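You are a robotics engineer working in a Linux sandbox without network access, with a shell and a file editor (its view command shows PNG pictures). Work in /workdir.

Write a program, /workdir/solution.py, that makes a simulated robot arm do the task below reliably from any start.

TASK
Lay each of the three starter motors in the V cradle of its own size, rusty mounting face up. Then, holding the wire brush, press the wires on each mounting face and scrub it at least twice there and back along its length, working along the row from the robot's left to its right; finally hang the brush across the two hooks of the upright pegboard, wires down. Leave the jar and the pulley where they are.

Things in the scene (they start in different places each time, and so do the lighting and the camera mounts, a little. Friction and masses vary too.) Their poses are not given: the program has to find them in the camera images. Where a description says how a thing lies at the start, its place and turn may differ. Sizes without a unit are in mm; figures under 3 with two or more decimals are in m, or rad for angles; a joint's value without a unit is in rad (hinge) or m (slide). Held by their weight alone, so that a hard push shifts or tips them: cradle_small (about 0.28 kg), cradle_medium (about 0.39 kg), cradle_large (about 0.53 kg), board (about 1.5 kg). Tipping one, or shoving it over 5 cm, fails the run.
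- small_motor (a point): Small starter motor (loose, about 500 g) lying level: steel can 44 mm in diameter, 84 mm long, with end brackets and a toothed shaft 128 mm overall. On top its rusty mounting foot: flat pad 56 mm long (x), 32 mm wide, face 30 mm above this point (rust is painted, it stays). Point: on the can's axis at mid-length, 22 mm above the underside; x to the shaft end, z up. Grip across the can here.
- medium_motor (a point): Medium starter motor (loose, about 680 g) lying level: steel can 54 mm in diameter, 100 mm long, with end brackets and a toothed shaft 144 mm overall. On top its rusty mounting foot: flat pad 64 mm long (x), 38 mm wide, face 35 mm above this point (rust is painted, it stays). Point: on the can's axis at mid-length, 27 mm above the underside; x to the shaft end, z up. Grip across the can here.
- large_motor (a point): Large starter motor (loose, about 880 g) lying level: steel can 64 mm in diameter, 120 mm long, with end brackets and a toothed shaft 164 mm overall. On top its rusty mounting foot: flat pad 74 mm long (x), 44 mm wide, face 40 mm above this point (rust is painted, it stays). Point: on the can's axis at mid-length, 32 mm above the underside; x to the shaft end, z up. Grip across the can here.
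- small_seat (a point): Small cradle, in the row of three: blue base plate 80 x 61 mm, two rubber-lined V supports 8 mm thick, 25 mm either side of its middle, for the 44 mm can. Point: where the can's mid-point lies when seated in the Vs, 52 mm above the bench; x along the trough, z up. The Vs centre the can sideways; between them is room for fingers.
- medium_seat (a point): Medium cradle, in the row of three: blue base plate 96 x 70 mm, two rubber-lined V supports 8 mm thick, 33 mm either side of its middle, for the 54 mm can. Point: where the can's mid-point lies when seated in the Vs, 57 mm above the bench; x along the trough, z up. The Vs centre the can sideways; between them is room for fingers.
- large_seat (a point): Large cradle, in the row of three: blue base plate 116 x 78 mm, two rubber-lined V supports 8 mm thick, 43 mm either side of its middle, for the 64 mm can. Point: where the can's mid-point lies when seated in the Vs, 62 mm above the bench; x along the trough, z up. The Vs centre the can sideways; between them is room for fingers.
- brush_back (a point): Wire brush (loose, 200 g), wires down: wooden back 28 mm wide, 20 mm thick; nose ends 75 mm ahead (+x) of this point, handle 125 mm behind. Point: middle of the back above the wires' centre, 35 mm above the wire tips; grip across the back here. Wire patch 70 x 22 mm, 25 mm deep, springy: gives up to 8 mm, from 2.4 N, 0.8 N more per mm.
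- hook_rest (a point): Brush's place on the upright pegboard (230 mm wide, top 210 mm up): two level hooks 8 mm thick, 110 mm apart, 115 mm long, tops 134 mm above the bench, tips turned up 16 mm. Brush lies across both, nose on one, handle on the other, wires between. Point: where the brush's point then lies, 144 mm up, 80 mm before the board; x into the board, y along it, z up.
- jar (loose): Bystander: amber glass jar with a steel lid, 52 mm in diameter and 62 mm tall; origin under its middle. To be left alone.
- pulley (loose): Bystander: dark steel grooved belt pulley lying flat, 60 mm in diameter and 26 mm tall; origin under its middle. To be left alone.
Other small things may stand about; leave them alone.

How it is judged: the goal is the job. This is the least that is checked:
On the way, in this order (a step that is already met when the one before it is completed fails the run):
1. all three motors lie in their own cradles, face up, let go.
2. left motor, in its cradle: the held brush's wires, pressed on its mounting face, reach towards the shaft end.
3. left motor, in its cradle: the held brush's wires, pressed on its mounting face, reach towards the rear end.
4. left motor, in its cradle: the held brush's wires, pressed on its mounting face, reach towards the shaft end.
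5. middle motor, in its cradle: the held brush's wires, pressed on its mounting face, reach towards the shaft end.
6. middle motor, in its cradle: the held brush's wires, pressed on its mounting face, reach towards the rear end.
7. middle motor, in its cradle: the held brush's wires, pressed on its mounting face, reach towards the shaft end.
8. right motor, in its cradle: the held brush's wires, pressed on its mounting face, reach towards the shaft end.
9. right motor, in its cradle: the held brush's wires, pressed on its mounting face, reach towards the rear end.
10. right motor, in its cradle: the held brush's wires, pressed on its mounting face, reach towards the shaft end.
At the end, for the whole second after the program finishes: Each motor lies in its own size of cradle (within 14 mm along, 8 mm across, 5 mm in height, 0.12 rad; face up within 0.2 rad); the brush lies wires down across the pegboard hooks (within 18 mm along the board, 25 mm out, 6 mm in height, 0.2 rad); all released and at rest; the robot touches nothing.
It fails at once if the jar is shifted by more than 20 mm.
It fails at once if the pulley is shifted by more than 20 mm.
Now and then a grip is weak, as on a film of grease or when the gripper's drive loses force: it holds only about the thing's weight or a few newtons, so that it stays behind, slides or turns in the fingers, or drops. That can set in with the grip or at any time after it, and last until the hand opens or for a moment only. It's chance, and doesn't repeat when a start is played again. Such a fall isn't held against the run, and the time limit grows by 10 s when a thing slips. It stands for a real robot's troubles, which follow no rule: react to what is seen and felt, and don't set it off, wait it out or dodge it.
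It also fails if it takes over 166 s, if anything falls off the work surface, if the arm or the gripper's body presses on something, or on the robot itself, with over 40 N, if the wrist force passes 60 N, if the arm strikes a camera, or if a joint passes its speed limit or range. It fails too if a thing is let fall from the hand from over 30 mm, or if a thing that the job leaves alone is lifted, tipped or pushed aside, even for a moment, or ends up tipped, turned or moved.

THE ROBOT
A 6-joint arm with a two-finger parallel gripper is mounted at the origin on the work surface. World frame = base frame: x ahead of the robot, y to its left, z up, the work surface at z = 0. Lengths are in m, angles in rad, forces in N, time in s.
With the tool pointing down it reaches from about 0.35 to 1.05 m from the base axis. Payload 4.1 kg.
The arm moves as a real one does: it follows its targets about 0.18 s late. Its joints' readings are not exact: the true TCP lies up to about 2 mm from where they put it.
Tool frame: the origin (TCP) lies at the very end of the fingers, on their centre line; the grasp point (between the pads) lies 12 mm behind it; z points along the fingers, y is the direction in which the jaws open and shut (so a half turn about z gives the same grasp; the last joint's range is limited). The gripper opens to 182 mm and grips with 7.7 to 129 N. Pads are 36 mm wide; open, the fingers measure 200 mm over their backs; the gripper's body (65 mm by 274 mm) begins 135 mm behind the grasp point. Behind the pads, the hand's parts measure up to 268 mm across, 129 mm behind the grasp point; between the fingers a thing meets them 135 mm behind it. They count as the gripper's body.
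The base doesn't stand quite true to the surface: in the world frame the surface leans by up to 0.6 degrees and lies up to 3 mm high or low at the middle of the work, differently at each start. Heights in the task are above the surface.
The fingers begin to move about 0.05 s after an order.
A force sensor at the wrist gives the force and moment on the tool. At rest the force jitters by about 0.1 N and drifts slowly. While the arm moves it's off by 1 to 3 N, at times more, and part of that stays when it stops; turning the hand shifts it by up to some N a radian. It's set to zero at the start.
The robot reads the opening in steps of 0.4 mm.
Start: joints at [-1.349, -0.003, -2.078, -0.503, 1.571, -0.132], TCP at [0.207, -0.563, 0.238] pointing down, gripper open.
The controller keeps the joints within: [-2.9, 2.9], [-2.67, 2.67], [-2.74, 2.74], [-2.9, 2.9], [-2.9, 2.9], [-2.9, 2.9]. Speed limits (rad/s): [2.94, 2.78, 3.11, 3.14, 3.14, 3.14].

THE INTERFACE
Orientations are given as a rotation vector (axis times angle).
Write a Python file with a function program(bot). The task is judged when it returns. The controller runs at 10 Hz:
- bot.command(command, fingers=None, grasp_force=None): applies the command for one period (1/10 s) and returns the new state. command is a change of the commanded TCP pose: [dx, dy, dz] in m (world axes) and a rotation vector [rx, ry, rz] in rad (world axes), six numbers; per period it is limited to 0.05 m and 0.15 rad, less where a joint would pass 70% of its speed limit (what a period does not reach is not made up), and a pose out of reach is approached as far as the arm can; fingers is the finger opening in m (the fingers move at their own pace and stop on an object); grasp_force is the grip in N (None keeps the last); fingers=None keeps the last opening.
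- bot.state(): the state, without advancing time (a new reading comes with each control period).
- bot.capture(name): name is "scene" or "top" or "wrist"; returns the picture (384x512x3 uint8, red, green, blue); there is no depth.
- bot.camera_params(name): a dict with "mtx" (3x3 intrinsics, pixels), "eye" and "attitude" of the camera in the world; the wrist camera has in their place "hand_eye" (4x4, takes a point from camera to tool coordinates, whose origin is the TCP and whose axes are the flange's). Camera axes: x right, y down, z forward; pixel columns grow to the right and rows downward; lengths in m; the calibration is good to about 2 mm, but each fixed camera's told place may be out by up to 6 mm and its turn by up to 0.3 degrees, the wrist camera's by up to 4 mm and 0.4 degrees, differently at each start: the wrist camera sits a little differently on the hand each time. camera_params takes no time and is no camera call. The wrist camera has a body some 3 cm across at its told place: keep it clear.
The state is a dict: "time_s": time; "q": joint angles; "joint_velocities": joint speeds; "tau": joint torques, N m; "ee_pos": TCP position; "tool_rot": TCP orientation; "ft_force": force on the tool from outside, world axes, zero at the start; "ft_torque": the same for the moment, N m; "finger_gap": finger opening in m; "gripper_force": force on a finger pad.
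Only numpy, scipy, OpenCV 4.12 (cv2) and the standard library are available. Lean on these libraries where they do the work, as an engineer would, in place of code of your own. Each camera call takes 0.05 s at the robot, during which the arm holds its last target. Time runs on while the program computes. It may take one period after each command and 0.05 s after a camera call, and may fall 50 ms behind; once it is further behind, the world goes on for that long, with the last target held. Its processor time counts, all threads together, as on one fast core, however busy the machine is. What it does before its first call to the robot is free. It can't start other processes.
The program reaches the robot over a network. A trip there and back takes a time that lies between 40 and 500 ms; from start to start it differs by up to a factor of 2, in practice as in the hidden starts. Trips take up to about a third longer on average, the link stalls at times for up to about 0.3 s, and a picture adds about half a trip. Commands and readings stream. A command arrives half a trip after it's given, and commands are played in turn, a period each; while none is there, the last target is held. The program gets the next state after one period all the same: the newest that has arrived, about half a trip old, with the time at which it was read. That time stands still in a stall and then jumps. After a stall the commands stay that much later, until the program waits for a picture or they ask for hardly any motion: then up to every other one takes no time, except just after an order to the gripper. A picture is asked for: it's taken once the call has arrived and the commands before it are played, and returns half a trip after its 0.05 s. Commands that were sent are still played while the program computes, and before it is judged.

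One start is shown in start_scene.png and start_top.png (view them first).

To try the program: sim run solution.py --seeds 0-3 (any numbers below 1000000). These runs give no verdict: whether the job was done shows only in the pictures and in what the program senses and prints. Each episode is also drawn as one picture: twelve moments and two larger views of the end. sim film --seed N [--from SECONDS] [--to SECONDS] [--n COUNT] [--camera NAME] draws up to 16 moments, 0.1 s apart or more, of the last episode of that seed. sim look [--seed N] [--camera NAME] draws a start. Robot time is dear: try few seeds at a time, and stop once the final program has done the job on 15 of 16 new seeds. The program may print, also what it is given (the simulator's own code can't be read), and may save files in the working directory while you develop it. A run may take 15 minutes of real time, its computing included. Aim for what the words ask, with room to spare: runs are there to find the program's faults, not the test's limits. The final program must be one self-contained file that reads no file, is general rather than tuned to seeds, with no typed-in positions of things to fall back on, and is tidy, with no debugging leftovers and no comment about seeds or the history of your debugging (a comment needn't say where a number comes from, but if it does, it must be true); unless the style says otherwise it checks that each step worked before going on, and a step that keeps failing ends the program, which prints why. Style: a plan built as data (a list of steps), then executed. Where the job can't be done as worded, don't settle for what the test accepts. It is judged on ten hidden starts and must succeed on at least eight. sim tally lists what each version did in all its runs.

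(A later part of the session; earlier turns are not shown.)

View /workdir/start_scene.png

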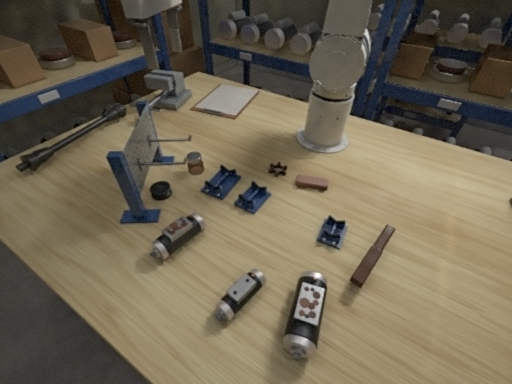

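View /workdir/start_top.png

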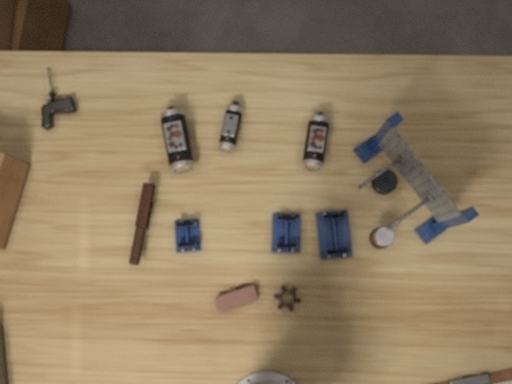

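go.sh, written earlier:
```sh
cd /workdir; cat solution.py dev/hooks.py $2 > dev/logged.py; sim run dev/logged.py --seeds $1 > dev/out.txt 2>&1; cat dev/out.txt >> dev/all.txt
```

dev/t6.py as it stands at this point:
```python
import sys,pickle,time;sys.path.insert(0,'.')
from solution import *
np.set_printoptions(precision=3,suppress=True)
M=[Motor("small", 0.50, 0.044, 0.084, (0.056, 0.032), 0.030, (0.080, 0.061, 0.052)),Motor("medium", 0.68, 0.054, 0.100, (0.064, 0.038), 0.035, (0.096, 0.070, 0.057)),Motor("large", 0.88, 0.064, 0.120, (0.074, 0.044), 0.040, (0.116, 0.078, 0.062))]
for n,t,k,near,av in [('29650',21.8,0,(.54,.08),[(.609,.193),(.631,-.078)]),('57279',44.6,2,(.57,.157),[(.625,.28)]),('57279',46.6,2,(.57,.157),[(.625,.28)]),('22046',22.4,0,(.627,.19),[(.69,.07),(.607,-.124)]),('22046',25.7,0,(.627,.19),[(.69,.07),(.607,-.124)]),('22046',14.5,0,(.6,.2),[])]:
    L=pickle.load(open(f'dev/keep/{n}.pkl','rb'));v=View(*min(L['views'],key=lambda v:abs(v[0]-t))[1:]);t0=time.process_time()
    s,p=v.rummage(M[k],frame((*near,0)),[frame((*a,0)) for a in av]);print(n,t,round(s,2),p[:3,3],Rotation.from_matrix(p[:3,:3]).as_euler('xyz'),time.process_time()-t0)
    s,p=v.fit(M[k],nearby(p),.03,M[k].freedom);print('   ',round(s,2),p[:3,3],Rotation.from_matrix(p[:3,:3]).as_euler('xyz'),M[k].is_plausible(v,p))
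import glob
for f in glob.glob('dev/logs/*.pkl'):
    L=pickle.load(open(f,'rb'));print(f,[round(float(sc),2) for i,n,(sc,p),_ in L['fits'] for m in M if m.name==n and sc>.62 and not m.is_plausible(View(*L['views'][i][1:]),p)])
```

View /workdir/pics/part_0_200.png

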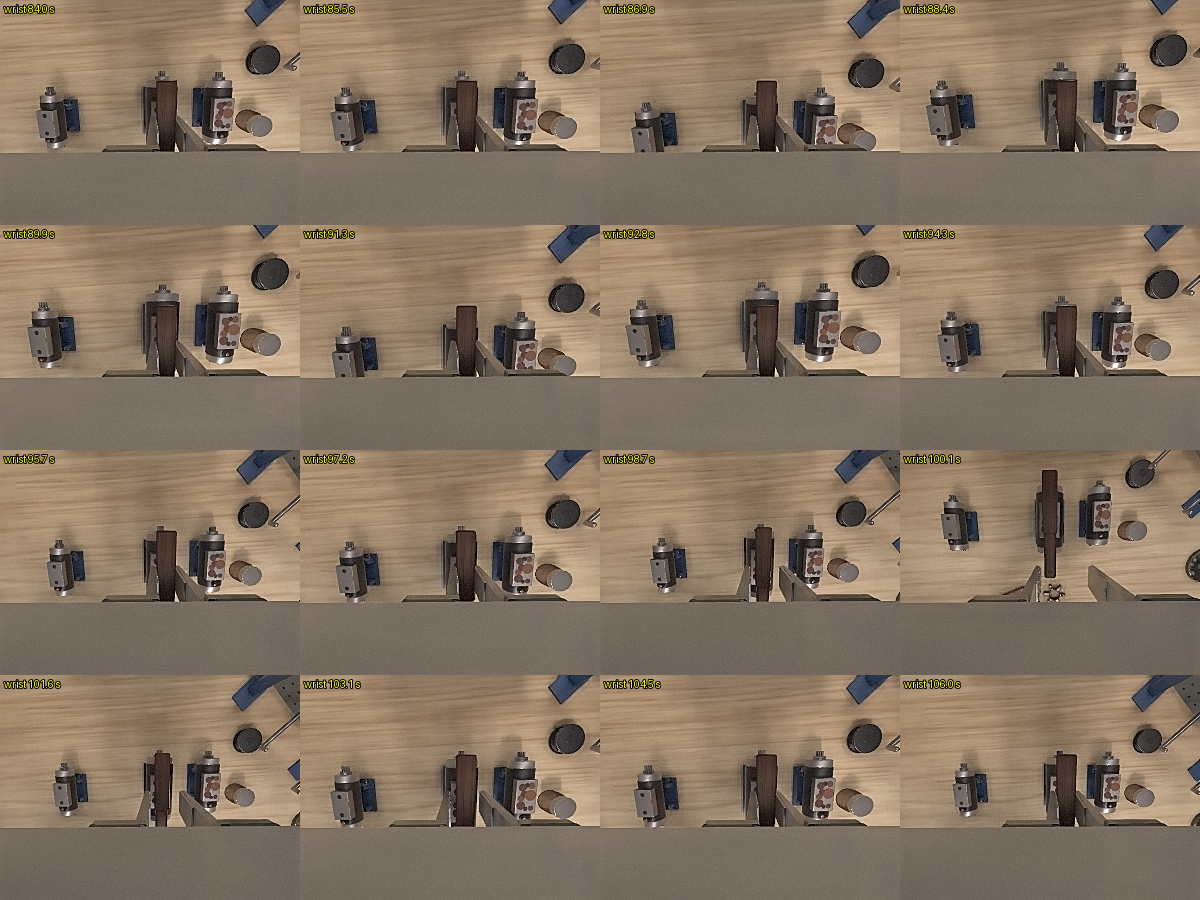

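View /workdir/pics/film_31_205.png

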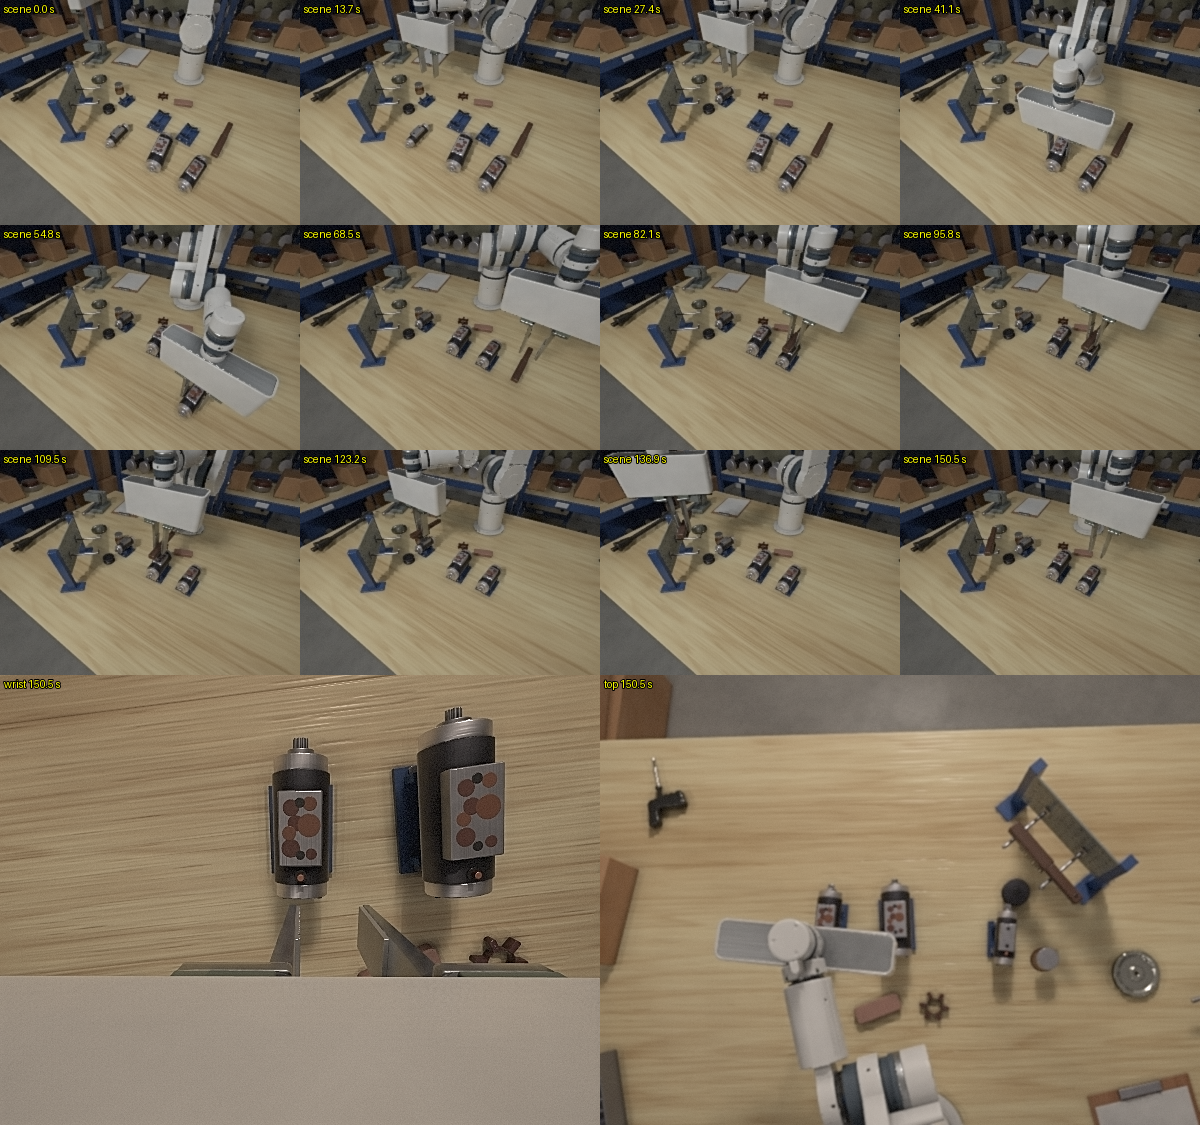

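```bash
cd /workdir && cat dev/go.sh dev/hooks.py dev/lg.py dev/flt.py dev/pick.py
```

```text
cd /workdir; cat solution.py dev/hooks.py $2 > dev/logged.py; sim run dev/logged.py --seeds $1 > dev/out.txt 2>&1; cat dev/out.txt >> dev/all.txt

# ---- development logging (appended to a copy of the solution)
import pickle, time as _t
np.set_printoptions(precision=1,suppress=True,linewidth=200)
_L=dict(log=[],views=[],fits=[]);_A=[];_print=print
def print(*a): _print(f"{_A[0].state['time_s']:.1f}" if _A else '',*a)
def _wrap(c,n,f):
    o=getattr(c,n)
    def w(s,*a,**k):
        r=o(s,*a,**k);f(s,r,*a,**k);return r
    setattr(c,n,w)
def _p(p): return f"{p[:3,3]*1e3} rpy {Rotation.from_matrix(p[:3,:3]).as_euler('xyz')*100}"
_wrap(Arm,'__init__',lambda s,r,*a:_A.append(s))
_wrap(Arm,'step',lambda s,r,*a,**k:_L['log'].append((s.target,s.state)))
def _v(s,r): _L['views'].append((s.state['time_s'],r.image,r.mtx,r.camera,r.usable))
_wrap(Arm,'wrist_view',_v);_wrap(Arm,'top_view',_v)
def _f(s,r,th,*a,**k):
    if s.eye[2]<1: _L['fits'].append((len(_L['views'])-1,th.name,r,s.edges(th,r[1])[1]));print('  .fit',type(th).__name__,th.name,round(r[0],2),_p(r[1])) if not isinstance(th,BrushNose) else 0
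_wrap(View,'fit',_f)
_wrap(Job,'see_nose',lambda s,r,g:print('  .nose',round(r[0],2),transform(r[1],(.06,0,0))*1e3))
_wrap(Job,'calibrate',lambda s,r:print('  .cal',(s.arm.hand_eye-s.arm.bot.camera_params('wrist')['hand_eye'])[:3,3]*1e3))
_wrap(Arm,'lower',lambda s,r,g,*a:print('  .lower',r,(s.state['ee_pos']-g[:3,3])*1e3,s.state['ft_force']))
_wrap(Job,'choose_grip',lambda s,r,*a:print('  .hold',round(r[0],3),r[1][1],_p(r[1][0])) if r[1][0][2,2]>-.998 or r[0]<.012 else 0)
def _r(s,r,tool,reach,free):
    F=np.array([x[1]['ft_force'][2]-free for x in _L['log'][-64:]]);X=[(x[1]['ee_pos']-tool[:3,3])@reach/norm(reach)*1e3 for x in _L['log'][-64:]];print('  .rub',r,np.percentile(F,[0,50,100]),np.percentile(X,[0,100]))
_wrap(Job,'rub',_r)
_n=is_near
def is_near(p,g,t):
    r=_n(p,g,t);print('  .near',r,difference(np.eye(4),inv(g)@facing(p,g[:2,0]))*[1e3,1e3,1e3,100,100,100]);return r
_prog=program
def program(bot):
    _A.clear();[v.clear() for v in _L.values()]
    global _N
    _N=f"dev/logs/{int(abs(bot.camera_params('top')['eye'][0])*1e7)%100000}.pkl"
    print('LOG',_N)
    try: _prog(bot)
    finally: pickle.dump(_L,open(_N,'wb'))
import sys,pickle,numpy as np
from scipy.spatial.transform import Rotation as R
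L=pickle.load(open(f'dev/logs/{sys.argv[1]}.pkl','rb'));t0,t1=map(float,sys.argv[2:4]);st=int(sys.argv[4]) if len(sys.argv)>4 else 1
f=lambda a,k=1:' '.join(f'{x*k:.1f}' for x in a)
for T,s in L['log'][::st]:
    t=s['time_s']
    if t0<t<t1: print(f'{t:.2f}',f(T[:3,3],1e3),'|',f(s['ee_pos']-T[:3,3],1e3),'|',f([(R.from_rotvec(s['tool_rot']).inv()*R.from_matrix(T[:3,:3])).magnitude(),abs(s['joint_velocities']).max()],1e3),'|',f(s['ft_force']),'|',f([s['finger_gap']*1e3,s['gripper_force']]))
import re
for l in open('/workdir/dev/out.txt'):
    m=re.search(r'\.fit \w+ \D+ ([\d.]+) ',l)
    if (m and (float(m[1])<.6 or 'Cradle' in l)) or re.search('near True|: done|lower True|rub 6',l): continue
    print(l,end='')
import pickle,cv2,numpy as np,sys
ims=[]
for a in sys.argv[1:]:
    n,ts=a.split(':');L=pickle.load(open(f'dev/logs/{n}.pkl','rb'))
    for t in map(float,ts.split(',')):
        v=min(L['views'],key=lambda v:abs(v[0]-t));im=cv2.resize(v[1][:270,56:456,::-1],None,fx=1.65,fy=1.65,interpolation=cv2.INTER_CUBIC);cv2.putText(im,f'{n} {v[0]:.1f}',(3,14),0,.5,(255,255,255));ims.append(im)
while len(ims)%3: ims.append(ims[0]*0)
cv2.imwrite('dev/m.png',np.vstack([np.hstack(ims[i:i+3]) for i in range(0,len(ims),3)]))
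```

```bash
cd /workdir && bash dev/go.sh 200,205; grep -E 'seed|LOG|nose|rub|lower|fail|peaks' dev/out.txt
```

```text
seed 200: ran (144.41 s, 2.08 s of it while the program computed)
  peaks (forces smoothed over 0.04 s; joint_speed as a share of its limit): {'wrist_N': 17.91, 'joint_speed': 0.45}
     LOG dev/logs/4723.pkl
    24.2   .lower True [-0.   0.1 -1.8] [-1.3 -0.1 -0.1]
    41.6   .lower True [ 0.1 -0.8 -0.9] [-3.9  1.7  4.3]
    58.6   .lower True [ 0.2 -0.7 -0.8] [-4.4  1.3 -1.2]
    69.8   .nose 0.97 [ 58.1   0.3 -10.7]
    73.3   .lower True [ 0.7 -1.2  0.2] [-0.7 -0.5  1.2]
    80.2   .rub 6 [4.1 5.5 6.5] [-22.7  22.9]
    81.4   .nose 0.91 [ 58.2   0.1 -12.2]
    81.4 scrub the small motor: done
    85.4   .lower True [ 0.4 -1.   0.4] [-0.7  0.1  1.1]
    92.3   .rub 6 [4.2 5.3 6.4] [-30.6  31.3]
    93.5   .nose 0.81 [ 58.3  -0.7 -18.7]
    98.0   .lower True [ 0.3 -0.5  0.7] [-0.5 -0.   1.2]
    99.0 scrub the large motor: try 1 failed: the brush moved in the fingers
    106.1   .nose 0.95 [ 58.2   0.1 -10.4]
    109.3   .lower True [ 0.4 -0.8 -0.9] [-0.7 -0.5  1.5]
    116.2   .rub 6 [4.  5.8 8.9] [-30.5  31.3]
    117.3   .nose 0.8 [ 58.5  -0.6 -17.1]
    117.3 scrub the large motor: done
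    120.8   .lower True [ 0.3 -0.5  0.8] [-0.9 -0.2  1.1]
    127.7   .rub 6 [4.1 5.2 6.4] [-25.8  26.7]
    128.8   .nose 0.79 [ 58.3  -0.3 -14.5]
    128.8 scrub the medium motor: done
    134.6   .lower True [ 0.4 -0.2  0.8] [-0.9  0.4  1.6]
seed 205: ran (123.37 s, 2.18 s of it while the program computed)
  peaks (forces smoothed over 0.04 s; joint_speed as a share of its limit): {'wrist_N': 20.95, 'joint_speed': 0.46}
     LOG dev/logs/3038.pkl
    20.0   .lower True [ 0.2 -0.8 10.9] [2.  2.  5.4]
    21.3 seat the small motor: try 1 failed: the small motor did not come up with the hand
    32.7   .lower True [ 0.3 -0.6 -0. ] [-3.   2.1  3.5]
    48.5   .lower True [ 0.5 -0.1 -0.8] [-5.9  1.   5.2]
    62.6   .lower True [ 0.2 -0.2  4.2] [-2.3  1.   1.1]
    72.4   .nose 0.96 [57.9 -0.3 -9. ]
    75.9   .lower True [ 0.5 -0.9 -0.2] [-0.5 -0.3  1.5]
    82.8   .rub 6 [4.8 5.4 6.7] [-26.   26.5]
    83.9   .nose 0.95 [57.7 -0.2 -8.4]
    83.9 scrub the medium motor: done
    87.7   .lower True [ 0.4 -1.  -0.5] [-0.5  0.1  1.7]
    94.6   .rub 6 [3.8 5.3 6.7] [-30.9  31.2]
    95.7   .nose 0.94 [ 57.8  -0.3 -10.4]
    95.7 scrub the large motor: done
    99.8   .lower True [ 0.3 -0.7 -0.6] [-0.4  0.4  1.8]
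    106.7   .rub 6 [4.4 5.5 7. ] [-23.5  24.2]
    107.7   .nose 0.92 [57.4 -0.2 -8.3]
    107.7 scrub the small motor: done
    114.3   .lower True [ 0.6 -0.4 -1. ] [-1.6  1.1  4. ]
seed 200 drawn, picture: /workdir/pics/film_33_200.png
seed 205 drawn, picture: /workdir/pics/film_33_205.png
```

```bash
cd /workdir && python3 dev/lg.py 3038 16.5 21; echo; python3 dev/lg.py 3038 60 63.6; echo; python3 dev/lg.py 3038 73 78; sed -n '/seed 205: ran/,$p' dev/out.txt | head -30
```

```bash
cd /workdir && sim film --seed 205 --from 17.5 --to 22 --n 12 --camera wrist
```

```text
16.60 624.4 -80.6 130.0 | -0.3 -0.4 0.7 | 1.0 2.5 | -0.3 0.3 0.3 | 55.1 0.0
16.69 624.4 -80.6 130.0 | -0.1 -0.5 0.9 | 1.4 4.1 | -0.1 0.0 0.4 | 55.1 0.0
16.79 624.4 -80.6 126.7 | 0.0 -0.6 4.2 | 1.7 3.3 | -0.3 0.0 0.3 | 55.1 0.0
16.90 624.4 -80.6 117.9 | 0.4 -0.6 13.2 | 2.7 36.2 | 0.0 -0.2 0.7 | 55.1 0.0
16.99 624.4 -80.6 104.9 | 1.6 -0.9 25.5 | 5.4 113.4 | -0.4 0.1 0.4 | 55.1 0.0
17.10 624.4 -80.6 89.1 | 4.9 -1.4 37.3 | 11.1 241.9 | -0.5 0.4 1.2 | 55.1 0.0
17.20 624.4 -80.6 71.9 | 6.6 -1.7 44.8 | 13.5 331.6 | 0.2 1.1 1.5 | 55.1 0.0
17.30 624.4 -80.6 54.7 | 5.5 -1.6 46.5 | 10.5 404.2 | -0.9 0.9 0.4 | 55.1 0.0
17.40 624.4 -80.6 38.9 | 5.1 -1.5 45.7 | 9.2 442.0 | 0.1 0.7 0.0 | 55.1 0.0
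17.50 624.4 -80.6 25.9 | 5.0 -1.5 41.5 | 8.3 433.4 | -0.2 0.3 -0.6 | 55.1 0.0
17.60 624.4 -80.6 17.1 | 4.6 -1.4 33.6 | 7.1 395.2 | -0.3 -0.1 -0.3 | 55.1 0.0
17.70 624.4 -80.6 13.8 | 4.1 -1.3 22.1 | 5.7 318.6 | 0.3 0.0 -0.3 | 55.1 0.0
17.80 624.4 -80.6 13.8 | 3.3 -1.2 10.7 | 4.0 208.9 | 0.4 1.0 -0.5 | 55.1 0.0
17.90 624.4 -80.6 13.8 | 1.7 -0.9 3.8 | 1.7 97.5 | 0.2 0.1 -0.7 | 55.1 0.0
18.00 624.4 -80.6 13.8 | 1.0 -0.8 1.7 | 1.8 40.7 | -0.0 0.3 -0.2 | 55.1 0.0
18.10 624.4 -80.6 13.8 | 1.2 -0.8 1.9 | 3.2 14.2 | 0.3 0.5 0.4 | 55.1 0.0
18.19 624.4 -80.6 13.8 | 1.0 -0.8 1.8 | 3.3 6.6 | 0.1 0.4 0.2 | 55.1 0.0
18.29 624.4 -80.6 13.8 | 0.8 -0.8 1.7 | 3.1 3.5 | 0.2 0.3 0.0 | 48.2 0.0
18.40 624.4 -80.6 13.8 | 0.5 -0.9 1.6 | 2.9 3.8 | 1.0 0.5 -0.1 | 43.8 30.0
18.50 624.4 -80.6 13.8 | 0.5 -0.9 1.6 | 2.9 3.0 | 1.2 0.6 0.1 | 43.8 30.0
18.59 624.4 -80.6 16.4 | 0.4 -0.9 -1.2 | 2.6 7.8 | 0.4 1.2 1.8 | 43.8 19.1
18.70 624.4 -80.6 21.3 | 0.3 -0.9 -6.3 | 2.2 3.9 | 0.2 -0.7 1.4 | 43.8 18.9
18.80 624.4 -80.6 23.8 | 0.3 -0.9 -8.9 | 2.2 8.7 | 0.8 -0.6 -1.5 | 43.8 18.9
18.90 624.4 -80.6 23.8 | -0.4 -0.7 -7.3 | 0.7 112.5 | 0.4 0.4 -2.2 | 43.8 18.9
19.00 624.4 -80.6 23.8 | -0.3 -0.7 -3.1 | 0.9 89.3 | 0.2 1.2 -1.3 | 43.8 18.9
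19.10 624.4 -80.6 23.8 | 0.4 -0.8 0.1 | 3.2 37.9 | 0.0 2.3 3.1 | 43.1 18.9
19.20 624.4 -80.6 23.8 | 0.4 -0.8 1.0 | 3.4 12.8 | 0.9 2.6 4.1 | 43.1 18.9
19.30 624.4 -80.6 23.8 | 0.3 -0.8 1.0 | 3.1 2.2 | 1.8 2.5 6.4 | 43.1 18.9
19.40 624.4 -80.6 23.8 | 0.3 -0.8 1.0 | 3.0 2.2 | 2.1 2.5 5.9 | 43.1 18.9
19.50 624.4 -80.6 23.8 | 0.2 -0.8 0.9 | 2.8 4.9 | 1.4 2.2 5.3 | 43.1 11.2
19.60 624.4 -80.6 23.8 | 0.2 -0.8 0.9 | 2.7 2.7 | 2.2 1.9 5.4 | 43.1 11.2
19.69 624.4 -80.6 23.8 | 0.2 -0.8 0.9 | 2.7 1.4 | 2.2 1.9 5.4 | 43.1 11.2
19.80 624.4 -80.6 23.8 | 0.2 -0.8 0.9 | 2.7 2.6 | 2.0 1.9 5.5 | 43.1 11.2
19.90 624.4 -80.6 21.8 | 0.2 -0.8 2.9 | 2.7 1.8 | 2.2 1.7 5.4 | 43.1 11.2
20.00 624.4 -80.6 20.3 | 0.2 -0.8 4.4 | 2.7 3.5 | 2.0 2.0 5.4 | 43.1 11.2
20.10 624.4 -80.6 21.3 | 0.2 -0.8 3.4 | 2.7 2.4 | 2.1 2.1 5.4 | 43.1 11.2
20.20 624.4 -80.6 21.3 | 0.2 -0.8 3.4 | 2.7 3.5 | 2.2 2.0 5.4 | 43.1 11.2
20.30 624.4 -80.6 21.3 | 0.1 -0.9 3.4 | 2.6 2.7 | 0.5 0.2 0.9 | 50.4 0.0
20.40 624.4 -80.6 21.3 | -0.2 -0.8 2.8 | 1.7 19.2 | 0.4 0.3 0.6 | 54.4 0.0
20.50 624.4 -80.6 25.1 | -0.8 -0.7 -2.3 | 1.0 18.1 | 0.1 0.1 0.3 | 55.1 0.0
20.60 624.4 -80.6 35.1 | -1.1 -0.7 -13.0 | 1.9 3.0 | -0.0 0.4 0.4 | 55.1 0.0
20.70 624.4 -80.6 49.5 | -0.9 -0.7 -26.9 | 1.2 50.2 | -0.1 0.6 -1.1 | 55.1 0.0
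20.80 624.4 -80.6 66.7 | -2.4 -0.4 -39.3 | 5.0 285.5 | 0.0 0.1 -2.0 | 55.1 0.0
20.89 624.4 -80.6 84.7 | -3.7 -0.2 -46.7 | 6.8 351.0 | -0.2 1.4 -0.4 | 55.1 0.0
20.96 624.4 -80.6 101.8 | -4.8 -0.0 -54.3 | 7.4 403.7 | -0.6 0.7 -0.5 | 55.1 0.0
20.96 624.4 -80.6 116.3 | -4.8 -0.0 -68.7 | 7.4 403.7 | -0.6 0.7 -0.5 | 55.1 0.0

60.09 455.4 177.2 135.4 | 1.3 -0.4 4.4 | 3.6 7.1 | 0.1 0.2 -4.7 | 53.7 30.0
60.19 455.4 177.2 126.6 | 1.0 -0.2 13.0 | 3.3 3.4 | 0.2 0.4 -4.7 | 53.7 30.0
60.29 455.4 177.2 114.3 | 0.3 -0.3 24.7 | 2.2 23.3 | 0.5 0.5 -4.3 | 53.7 30.0
60.38 455.4 177.2 100.1 | -0.3 -0.3 36.6 | 2.4 254.6 | -0.4 0.2 -4.1 | 53.7 30.0
60.49 455.4 177.2 85.9 | 0.9 -0.1 42.8 | 5.9 379.6 | 0.1 -0.1 -3.8 | 53.7 30.0
60.59 455.4 177.2 73.5 | 0.4 -0.1 42.6 | 3.8 480.4 | -0.3 0.1 -4.5 | 53.7 30.0
60.68 455.4 177.2 64.8 | 0.1 -0.2 38.6 | 2.3 525.6 | -0.4 1.1 -4.4 | 53.7 30.0
60.79 455.4 177.2 61.5 | -0.4 -0.3 26.8 | 0.4 496.4 | 0.4 0.3 -4.6 | 53.7 30.0
60.89 455.4 177.2 61.5 | -1.1 -0.5 14.4 | 1.9 396.2 | 0.3 0.7 -5.5 | 53.7 30.0
60.99 455.4 177.2 61.5 | -1.9 -0.6 5.4 | 4.2 241.8 | 0.3 0.5 -6.1 | 53.7 12.7
61.08 455.4 177.2 61.5 | -1.6 -0.6 1.7 | 3.3 118.5 | 0.0 0.2 -5.4 | 53.7 12.7
61.19 455.4 177.2 61.5 | -0.4 -0.3 1.3 | 0.3 43.1 | -0.0 0.3 -4.5 | 53.7 12.7
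61.29 455.4 177.2 61.5 | 0.4 -0.2 1.8 | 2.5 17.6 | 0.2 0.5 -4.7 | 53.7 12.7
61.39 455.4 177.2 61.5 | 0.6 -0.1 1.7 | 3.0 7.2 | 0.4 0.5 -4.9 | 53.7 12.7
61.49 455.4 177.2 61.5 | 0.5 -0.1 1.5 | 2.8 22.7 | 1.5 0.9 -13.6 | 53.7 12.6
61.59 455.4 177.2 58.0 | 0.2 -0.2 4.5 | 1.9 5.0 | -0.4 0.2 -5.4 | 53.7 12.7
61.69 455.4 177.2 55.4 | 0.1 -0.2 7.0 | 1.5 4.9 | -0.2 0.4 -4.7 | 53.7 12.7
61.78 455.4 177.2 53.4 | 0.7 -0.1 8.6 | 3.1 87.4 | 0.6 0.4 -4.3 | 53.7 12.7
61.89 455.4 177.2 51.9 | 0.6 -0.1 7.3 | 2.7 97.6 | -0.4 0.2 -4.4 | 53.7 12.7
61.98 455.4 177.2 50.8 | -0.4 -0.3 5.3 | 0.3 91.2 | -0.1 0.3 -5.1 | 53.7 12.7
62.09 455.4 177.2 50.0 | -0.5 -0.4 3.7 | 0.4 71.3 | 0.3 0.6 -4.7 | 53.7 12.7
62.19 455.4 177.2 49.3 | -0.3 -0.3 3.0 | 0.4 53.5 | 0.0 0.0 -4.6 | 53.7 12.7
62.29 455.4 177.2 48.7 | -0.1 -0.3 2.8 | 0.9 40.1 | -0.0 0.4 -4.6 | 53.7 12.7
62.39 455.4 177.2 48.1 | 0.0 -0.2 2.6 | 1.2 28.6 | 0.3 0.2 -4.6 | 53.7 12.7
62.49 455.4 177.2 47.5 | 0.1 -0.2 2.6 | 1.6 25.4 | 0.1 0.1 -4.6 | 53.7 12.7
62.59 455.4 177.2 46.9 | 0.2 -0.2 2.7 | 2.0 32.1 | -2.3 1.0 1.1 | 53.7 12.7
62.68 455.4 177.2 47.9 | 0.6 -0.1 1.5 | 3.1 34.7 | -5.5 0.6 9.1 | 53.7 12.7
62.79 455.4 177.2 47.9 | 1.3 0.0 1.5 | 4.7 27.6 | -7.8 -1.1 17.0 | 53.7 12.7
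62.89 455.4 177.2 47.9 | 1.3 0.0 1.3 | 4.9 7.9 | 1.1 0.2 -0.1 | 54.8 0.0
62.99 455.4 177.2 47.9 | 1.3 0.0 1.3 | 4.9 2.9 | -0.3 0.3 -0.3 | 63.5 0.0
63.09 455.4 177.2 52.5 | 1.3 0.0 -3.2 | 4.9 1.8 | -0.1 0.3 0.1 | 65.0 0.0
63.19 455.4 177.2 64.2 | 1.3 0.0 -14.9 | 4.9 2.5 | -0.2 0.5 0.3 | 65.0 0.0
63.29 455.4 177.2 80.2 | -0.1 -0.3 -31.6 | 0.8 165.6 | 0.3 0.5 -0.2 | 65.0 0.0
63.39 455.4 177.2 97.7 | -4.0 -1.1 -46.8 | 9.2 352.0 | 0.1 0.5 -1.0 | 65.0 0.0
63.46 455.4 177.2 113.7 | -6.5 -1.6 -57.6 | 13.1 470.7 | 0.2 0.2 -0.7 | 65.0 0.0
63.46 455.4 177.2 125.5 | -6.5 -1.6 -69.3 | 13.1 470.7 | 0.2 0.2 -0.7 | 65.0 0.0

73.10 455.9 184.9 146.7 | -1.1 47.3 4.0 | 11.5 448.8 | -0.0 1.1 -1.9 | 27.7 30.0
73.20 456.5 179.2 146.7 | 0.9 31.2 4.4 | 9.7 396.9 | -0.1 -0.4 -1.8 | 27.7 30.0
73.29 456.5 179.2 142.3 | 2.2 15.2 8.7 | 7.9 287.2 | 0.3 -1.4 -1.2 | 27.7 30.0
73.39 456.5 179.2 134.0 | 2.4 4.5 15.9 | 6.6 133.3 | 0.8 -0.4 -0.9 | 27.7 30.0
73.49 456.5 179.2 129.5 | 0.5 0.4 16.9 | 3.1 179.9 | -0.7 -0.7 -1.4 | 27.7 30.0
73.59 456.5 179.2 129.5 | 1.0 -0.0 12.0 | 5.4 228.5 | 0.2 0.2 -1.4 | 27.7 30.0
73.70 456.5 179.2 129.5 | -0.6 -0.3 3.8 | 0.7 130.6 | 0.1 0.4 -2.5 | 27.7 30.0
73.80 456.5 179.2 129.5 | -1.2 -0.5 0.3 | 2.9 53.2 | -0.3 -0.1 -2.3 | 27.7 30.0
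73.90 456.5 179.2 129.5 | -0.4 -0.3 0.5 | 0.9 23.0 | -0.1 0.3 -1.4 | 27.7 30.0
74.00 456.5 179.2 129.5 | -0.0 -0.2 0.8 | 1.1 4.8 | 0.2 0.5 -1.7 | 27.7 30.0
74.10 456.5 179.2 129.5 | 0.1 -0.2 0.9 | 1.5 6.8 | 0.1 0.3 -1.9 | 27.7 30.0
74.20 456.5 179.2 129.5 | 0.2 -0.2 0.9 | 1.7 2.6 | 0.3 0.5 -2.0 | 27.7 30.0
74.30 456.5 179.2 126.5 | 0.2 -0.2 4.0 | 1.8 2.6 | 0.2 0.4 -1.7 | 27.7 30.0
74.40 456.5 179.2 124.3 | 0.7 -0.1 6.4 | 3.2 53.0 | 0.7 0.2 -1.1 | 27.7 30.0
74.49 456.5 179.2 122.6 | 0.5 -0.1 6.6 | 3.5 75.2 | 0.2 -0.2 -1.2 | 27.7 30.0
74.60 456.5 179.2 121.3 | -0.2 -0.3 4.7 | 1.5 72.0 | -0.2 -0.0 -1.5 | 27.7 30.0
74.70 456.5 179.2 120.4 | -0.4 -0.3 3.4 | 0.9 65.2 | -0.3 0.4 -1.7 | 27.7 30.0
74.79 456.5 179.2 119.7 | -0.3 -0.3 2.8 | 0.9 48.9 | -0.2 0.3 -1.7 | 27.7 30.0
74.89 456.5 179.2 119.1 | -0.1 -0.3 2.4 | 1.1 37.2 | -0.0 0.7 -1.7 | 27.7 30.0
75.00 456.5 179.2 118.5 | 0.2 -0.9 2.2 | 1.6 28.2 | 0.4 0.2 -1.8 | 27.7 30.0
75.10 456.5 179.2 117.9 | 0.3 -1.0 2.2 | 1.8 24.3 | -0.1 0.3 -1.4 | 27.7 30.0
75.20 456.5 179.3 117.3 | 0.3 -1.0 2.2 | 1.9 23.1 | 0.1 0.5 -1.2 | 27.7 30.0
75.29 456.5 179.3 116.7 | 0.3 -1.0 2.3 | 1.9 26.2 | -0.0 0.8 -1.7 | 27.7 30.0
75.40 456.5 179.3 116.1 | 0.3 -1.0 2.2 | 1.8 23.0 | -0.0 0.6 -1.2 | 27.7 30.0
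75.50 456.5 179.3 115.5 | 0.3 -1.1 2.2 | 1.8 21.9 | 0.1 0.5 -1.8 | 27.7 30.0
75.60 456.5 179.4 114.9 | 0.3 -1.1 2.2 | 1.8 21.5 | -0.1 0.5 -1.5 | 27.7 30.0
75.69 456.5 179.4 114.3 | 0.3 -1.1 2.2 | 1.8 27.0 | -0.3 0.4 -1.6 | 27.7 30.0
75.80 456.5 179.4 113.7 | 0.4 -1.2 2.2 | 1.8 24.6 | 0.3 0.4 -1.6 | 27.7 30.0
75.90 456.5 179.5 113.1 | 0.5 -1.2 2.3 | 2.1 29.3 | -0.5 -0.3 1.5 | 27.7 30.0
76.00 457.8 179.0 113.2 | -0.6 -0.7 1.8 | 2.4 19.8 | -0.7 0.2 2.1 | 27.7 30.0
76.10 461.5 178.6 113.2 | -4.3 -0.2 1.2 | 2.2 15.3 | -0.6 0.3 2.6 | 27.7 30.0
76.20 466.8 177.9 113.2 | -9.8 0.4 0.3 | 1.4 35.1 | 1.0 -0.1 3.4 | 27.7 30.0
76.30 472.8 177.1 113.2 | -16.4 1.0 -2.1 | 4.2 74.2 | 0.3 -0.4 4.0 | 27.7 30.0
76.40 478.1 176.5 113.2 | -18.6 2.0 -2.9 | 6.8 126.3 | -2.4 0.8 4.9 | 27.7 30.0
76.50 481.8 176.0 113.3 | -14.6 2.0 -1.5 | 4.1 146.4 | -0.9 1.1 4.8 | 27.7 30.0
76.60 483.1 175.8 113.3 | -8.7 1.2 -0.4 | 1.8 116.7 | -1.2 0.7 4.0 | 27.7 30.0
76.70 482.0 176.0 111.4 | -2.5 0.2 2.1 | 1.4 71.1 | -0.7 0.2 3.0 | 27.7 30.0
76.80 478.9 176.4 111.4 | 3.1 -0.8 2.1 | 1.5 31.0 | -0.5 0.5 3.0 | 27.7 30.0
76.90 473.9 177.0 111.4 | 7.9 -1.6 1.3 | 0.8 6.7 | 0.8 0.2 2.9 | 27.7 30.0
77.00 467.5 177.8 111.4 | 15.1 -2.3 1.9 | 2.4 17.1 | -0.8 0.3 3.0 | 27.7 30.0
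77.09 460.3 178.7 111.4 | 20.7 -3.5 1.9 | 3.5 109.2 | 2.2 0.5 3.2 | 27.7 30.0
77.19 452.7 179.7 111.3 | 21.7 -5.8 1.2 | 5.2 162.0 | 1.6 -0.2 3.0 | 27.7 30.0
77.30 445.4 180.6 111.2 | 20.3 -6.3 1.1 | 6.6 167.7 | 1.0 -0.5 4.1 | 27.7 30.0
77.40 439.0 181.4 111.2 | 18.4 -5.0 1.3 | 4.8 160.0 | 1.2 -0.1 3.7 | 27.7 30.0
77.49 434.0 182.1 111.1 | 16.2 -3.6 1.3 | 3.3 147.3 | 0.7 0.0 3.5 | 27.7 30.0
77.60 430.9 182.5 111.1 | 11.8 -2.3 1.4 | 3.1 126.1 | 0.2 -0.1 3.3 | 27.7 30.0
77.70 429.8 182.6 111.1 | 7.5 -1.3 1.5 | 3.6 94.6 | 0.3 0.0 3.7 | 27.7 30.0
77.79 430.9 182.5 113.0 | 2.9 -0.5 -0.4 | 4.1 62.8 | 0.5 0.2 3.7 | 27.7 30.0
77.90 434.0 182.1 113.0 | -2.1 0.3 -0.1 | 4.9 35.2 | 0.4 -0.1 2.9 | 27.7 30.0
seed 205: ran (123.37 s, 2.18 s of it while the program computed)
  peaks (forces smoothed over 0.04 s; joint_speed as a share of its limit): {'wrist_N': 20.95, 'joint_speed': 0.46}
  printed:
     LOG dev/logs/3038.pkl
    0.0 survey the bench: done
    6.8   .fit Cradle medium cradle 0.65 [456.6 176.2   4. ] rpy [  0.    0.  300.9]
    9.3   .fit Cradle medium cradle 0.62 [455.9 179.1   4. ] rpy [  0.    0.  302.7]
    9.3   .cal [-2.   0.8  0. ]
    9.3 calibrate the wrist camera: done
    11.8   .fit Board pegboard 0.43 [ 629.7 -331.3    8.7] rpy [  0.    0.  -92.3]
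    11.8 measure the pegboard: done
    13.6   .fit Cradle small cradle 0.54 [ 412.  -198.5    4. ] rpy [  0.    0.  299.8]
    15.3   .fit Motor small motor 0.9 [624.4 -79.1  21. ] rpy [-0.2 -0.6 -4.8]
    15.3   .near False [-193.2 -148.5  -31.     0.2    0.6    9.6]
    15.3   .hold 0.024 0.044 [624.4 -80.6  13.8] rpy [296.9   0.   -4.8]
    20.0   .lower True [ 0.2 -0.8 10.9] [2.  2.  5.4]
    21.3 seat the small motor: try 1 failed: the small motor did not come up with the hand
    22.6   .fit Motor small motor 0.91 [623.1 -82.   21. ] rpy [-0.3  0.4 -5.4]
    22.6   .near False [-192.3 -145.4  -31.     0.3   -0.3    8.9]
    22.6   .hold 0.024 0.044 [623.  -83.4  13.8] rpy [296.8   0.   -5.4]
    32.7   .lower True [ 0.3 -0.6 -0. ] [-3.   2.1  3.5]
    35.1   .fit Motor small motor 0.79 [ 414.8 -195.6   55.2] rpy [  0.9   1.4 -12.4]
    35.1   .near True [-2.3 -3.2  3.2 -0.9 -1.4  1.9]
    35.1   .near True [-2.3 -3.2  3.2 -0.9 -1.4  1.9]
    35.1 seat the small motor: done
    36.9   .fit Cradle large cradle 0.56 [450.8  31.3   4. ] rpy [   0.     0.  -313.8]
    38.6   .fit Motor large motor 0.84 [604.  119.3  32.5] rpy [-0.4 -0.5 11.1]
    38.6   .near False [-153.4  -87.4  -29.5    0.3    0.5   10.7]
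    48.5   .lower True [ 0.5 -0.1 -0.8] [-5.9  1.   5.2]
    50.8   .fit Motor large motor 0.82 [451.2  31.2  63.2] rpy [-2.1  0.3  0.5]
```

```text
picture: /workdir/pics/part_1_205.png
```

```bash
cd /workdir && ls -lt dev/logs | head -20; cat > dev/sp.py <<'E'
import pickle,glob,numpy as np
for f in sorted(glob.glob('dev/logs/*.pkl')):
    try: L=pickle.load(open(f,'rb'))['log']
    except Exception as e: continue
    t=np.array([s['time_s'] for _,s in L]);k=np.r_[True,np.diff(t)>0];L=[l for l,a in zip(L,k) if a];t=t[k]
    F=np.array([s['ft_force'][2] for _,s in L]);g=np.array([s['finger_gap'] for _,s in L]);gf=np.array([s['gripper_force'] for _,s in L])
    d=F[1:-1]-np.median([F[:-2],F[1:-1],F[2:]],axis=0)
    print(f,len(t),[(round(t[i+1],1),round(d[i],1),round(g[i+1]*1e3),round(gf[i+1])) for i in np.nonzero(abs(d)>1.8)[0] if d[i]<0 or gf[min(i+4,len(gf)-1)]>0 or gf[i+1]==0].__repr__().replace('np.float64',''))
E
python3 dev/sp.py; grep -h '\.rub' dev/all.txt | awk '{print $3,$4}' | sort | uniq -c
```

```text
total 224860
-rw-r--r-- 1 agent agent 19760988 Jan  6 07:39 4723.pkl
-rw-r--r-- 1 agent agent 18064666 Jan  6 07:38 3038.pkl
-rw-r--r-- 1 agent agent 22276770 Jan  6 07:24 39324.pkl
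-rw-r--r-- 1 agent agent 20584153 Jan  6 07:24 22046.pkl
-rw-r--r-- 1 agent agent 10591287 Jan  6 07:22 97689.pkl
-rw-r--r-- 1 agent agent 24178199 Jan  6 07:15 57279.pkl
-rw-r--r-- 1 agent agent  8959914 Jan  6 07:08 29650.pkl
-rw-r--r-- 1 agent agent 19680463 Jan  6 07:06 20510.pkl
-rw-r--r-- 1 agent agent 17233892 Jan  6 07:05 29425.pkl
-rw-r--r-- 1 agent agent 17218980 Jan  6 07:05 39595.pkl
-rw-r--r-- 1 agent agent 17216006 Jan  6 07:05 42244.pkl
-rw-r--r-- 1 agent agent 17245628 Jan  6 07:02 14684.pkl
-rw-r--r-- 1 agent agent 17220529 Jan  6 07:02 41379.pkl
dev/logs/14684.pkl 1092 [((21.4), (-2.1), 44, 30), ((21.5), (1.9), 44, 30), ((27.8), (-2.2), 57, 0), ((37.7), (-2.8), 54, 30), ((51.2), (-1.9), 64, 30), ((110.0), (-1.9), 46, 0)]
dev/logs/20510.pkl 1211 [((13.1), (-3.0), 70, 0), ((19.6), (-1.9), 44, 30), ((19.7), (3.2), 44, 30), ((34.5), (-3.0), 38, 30), ((35.4), (-2.7), 48, 0), ((52.8), (-1.9), 67, 0), ((63.3), (-2.4), 64, 30), ((63.4), (3.2), 64, 30), ((80.1), (2.1), 28, 30), ((80.9), (-1.9), 28, 30), ((120.4), (-1.9), 46, 0)]
dev/logs/22046.pkl 1375 [((13.2), (-2.0), 75, 0), ((70.8), (2.2), 64, 30), ((95.0), (-2.3), 29, 30), ((142.6), (-1.9), 46, 0)]
dev/logs/29425.pkl 1083 [((28.1), (-2.1), 57, 0), ((51.5), (-3.2), 64, 30), ((51.6), (2.3), 64, 30), ((53.4), (-3.5), 64, 30), ((56.8), (-2.2), 77, 0), ((109.1), (-1.9), 46, 0)]
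dev/logs/29650.pkl 473 [((2.8), (-1.9), 75, 0), ((20.5), (-1.9), 53, 0), ((34.1), (1.8), 57, 0), ((38.2), (2.0), 57, 0), ((39.9), (2.1), 57, 0)]
dev/logs/3038.pkl 1151 [((49.9), (-2.1), 75, 0), ((58.3), (1.9), 54, 30), ((61.5), (-8.2), 54, 13), ((68.6), (1.9), 46, 0), ((83.3), (-1.8), 28, 30), ((110.5), (-2.9), 28, 30)]
dev/logs/39324.pkl 1564 [((11.7), (-1.9), 75, 0), ((21.3), (-2.8), 44, 30), ((21.4), (1.9), 44, 30), ((32.7), (2.6), 128, 30), ((50.8), (-2.2), 127, 30), ((55.1), (1.9), 127, 30), ((69.0), (4.4), 44, 30), ((106.8), (-1.9), 77, 0), ((122.2), (3.0), 28, 30), ((134.0), (-2.1), 28, 30), ((146.2), (1.9), 28, 30)]
dev/logs/39595.pkl 1061 [((3.8), (-2.0), 70, 0), ((5.6), (2.4), 70, 0), ((6.6), (1.9), 70, 0), ((13.6), (1.9), 70, 0), ((25.4), (-2.6), 57, 0), ((48.1), (-3.1), 64, 24), ((67.0), (-2.2), 28, 30), ((102.4), (1.9), 28, 30)]
dev/logs/41379.pkl 1063 [((35.7), (-3.0), 54, 30), ((41.6), (-3.0), 67, 0), ((49.6), (-2.5), 64, 30), ((49.7), (2.3), 64, 30), ((55.3), (-1.9), 77, 0), ((100.1), (2.7), 28, 30)]
dev/logs/42244.pkl 1053 [((3.1), (-1.9), 70, 0), ((13.9), (-2.0), 70, 0), ((18.6), (-4.8), 44, 30), ((40.1), (-2.0), 67, 0), ((47.3), (2.0), 64, 30), ((100.1), (2.1), 28, 30)]
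dev/logs/4723.pkl 1345 [((36.3), (-2.5), 54, 30), ((36.4), (2.2), 54, 30), ((43.1), (-2.2), 65, 0), ((53.1), (-2.4), 64, 30), ((99.4), (-2.3), 74, 0), ((106.5), (2.0), 28, 30), ((132.1), (2.0), 28, 30), ((141.9), (2.3), 46, 0)]
dev/logs/57279.pkl 747 [((2.7), (-1.9), 75, 0), ((19.8), (-2.5), 54, 30), ((54.4), (-1.8), 77, 0), ((68.9), (-2.6), 77, 0), ((79.7), (1.9), 77, 0), ((85.4), (-2.2), 77, 0), ((85.8), (-2.8), 77, 0)]
dev/logs/97689.pkl 500 [((5.1), (-1.9), 75, 0), ((21.3), (-2.0), 44, 30), ((39.9), (-2.5), 128, 30), ((48.4), (1.9), 146, 0), ((53.0), (-2.1), 146, 0), ((53.1), (2.0), 146, 0)]
      1 0 [-1.5
      1 0 [-1.7
      1 1 [-0.1
      1 3 [-0.4
      1 3 [-0.5
      1 3 [-0.6
      1 4 [-0.4
      1 6 [3.5
      2 6 [3.7
      2 6 [3.8
      3 6 [3.9
      3 6 [4.
      4 6 [4.1
      5 6 [4.2
      4 6 [4.3
      1 6 [4.4
      1 6 [4.5
      2 6 [4.6
      1 6 [4.7
      1 6 [4.8
```

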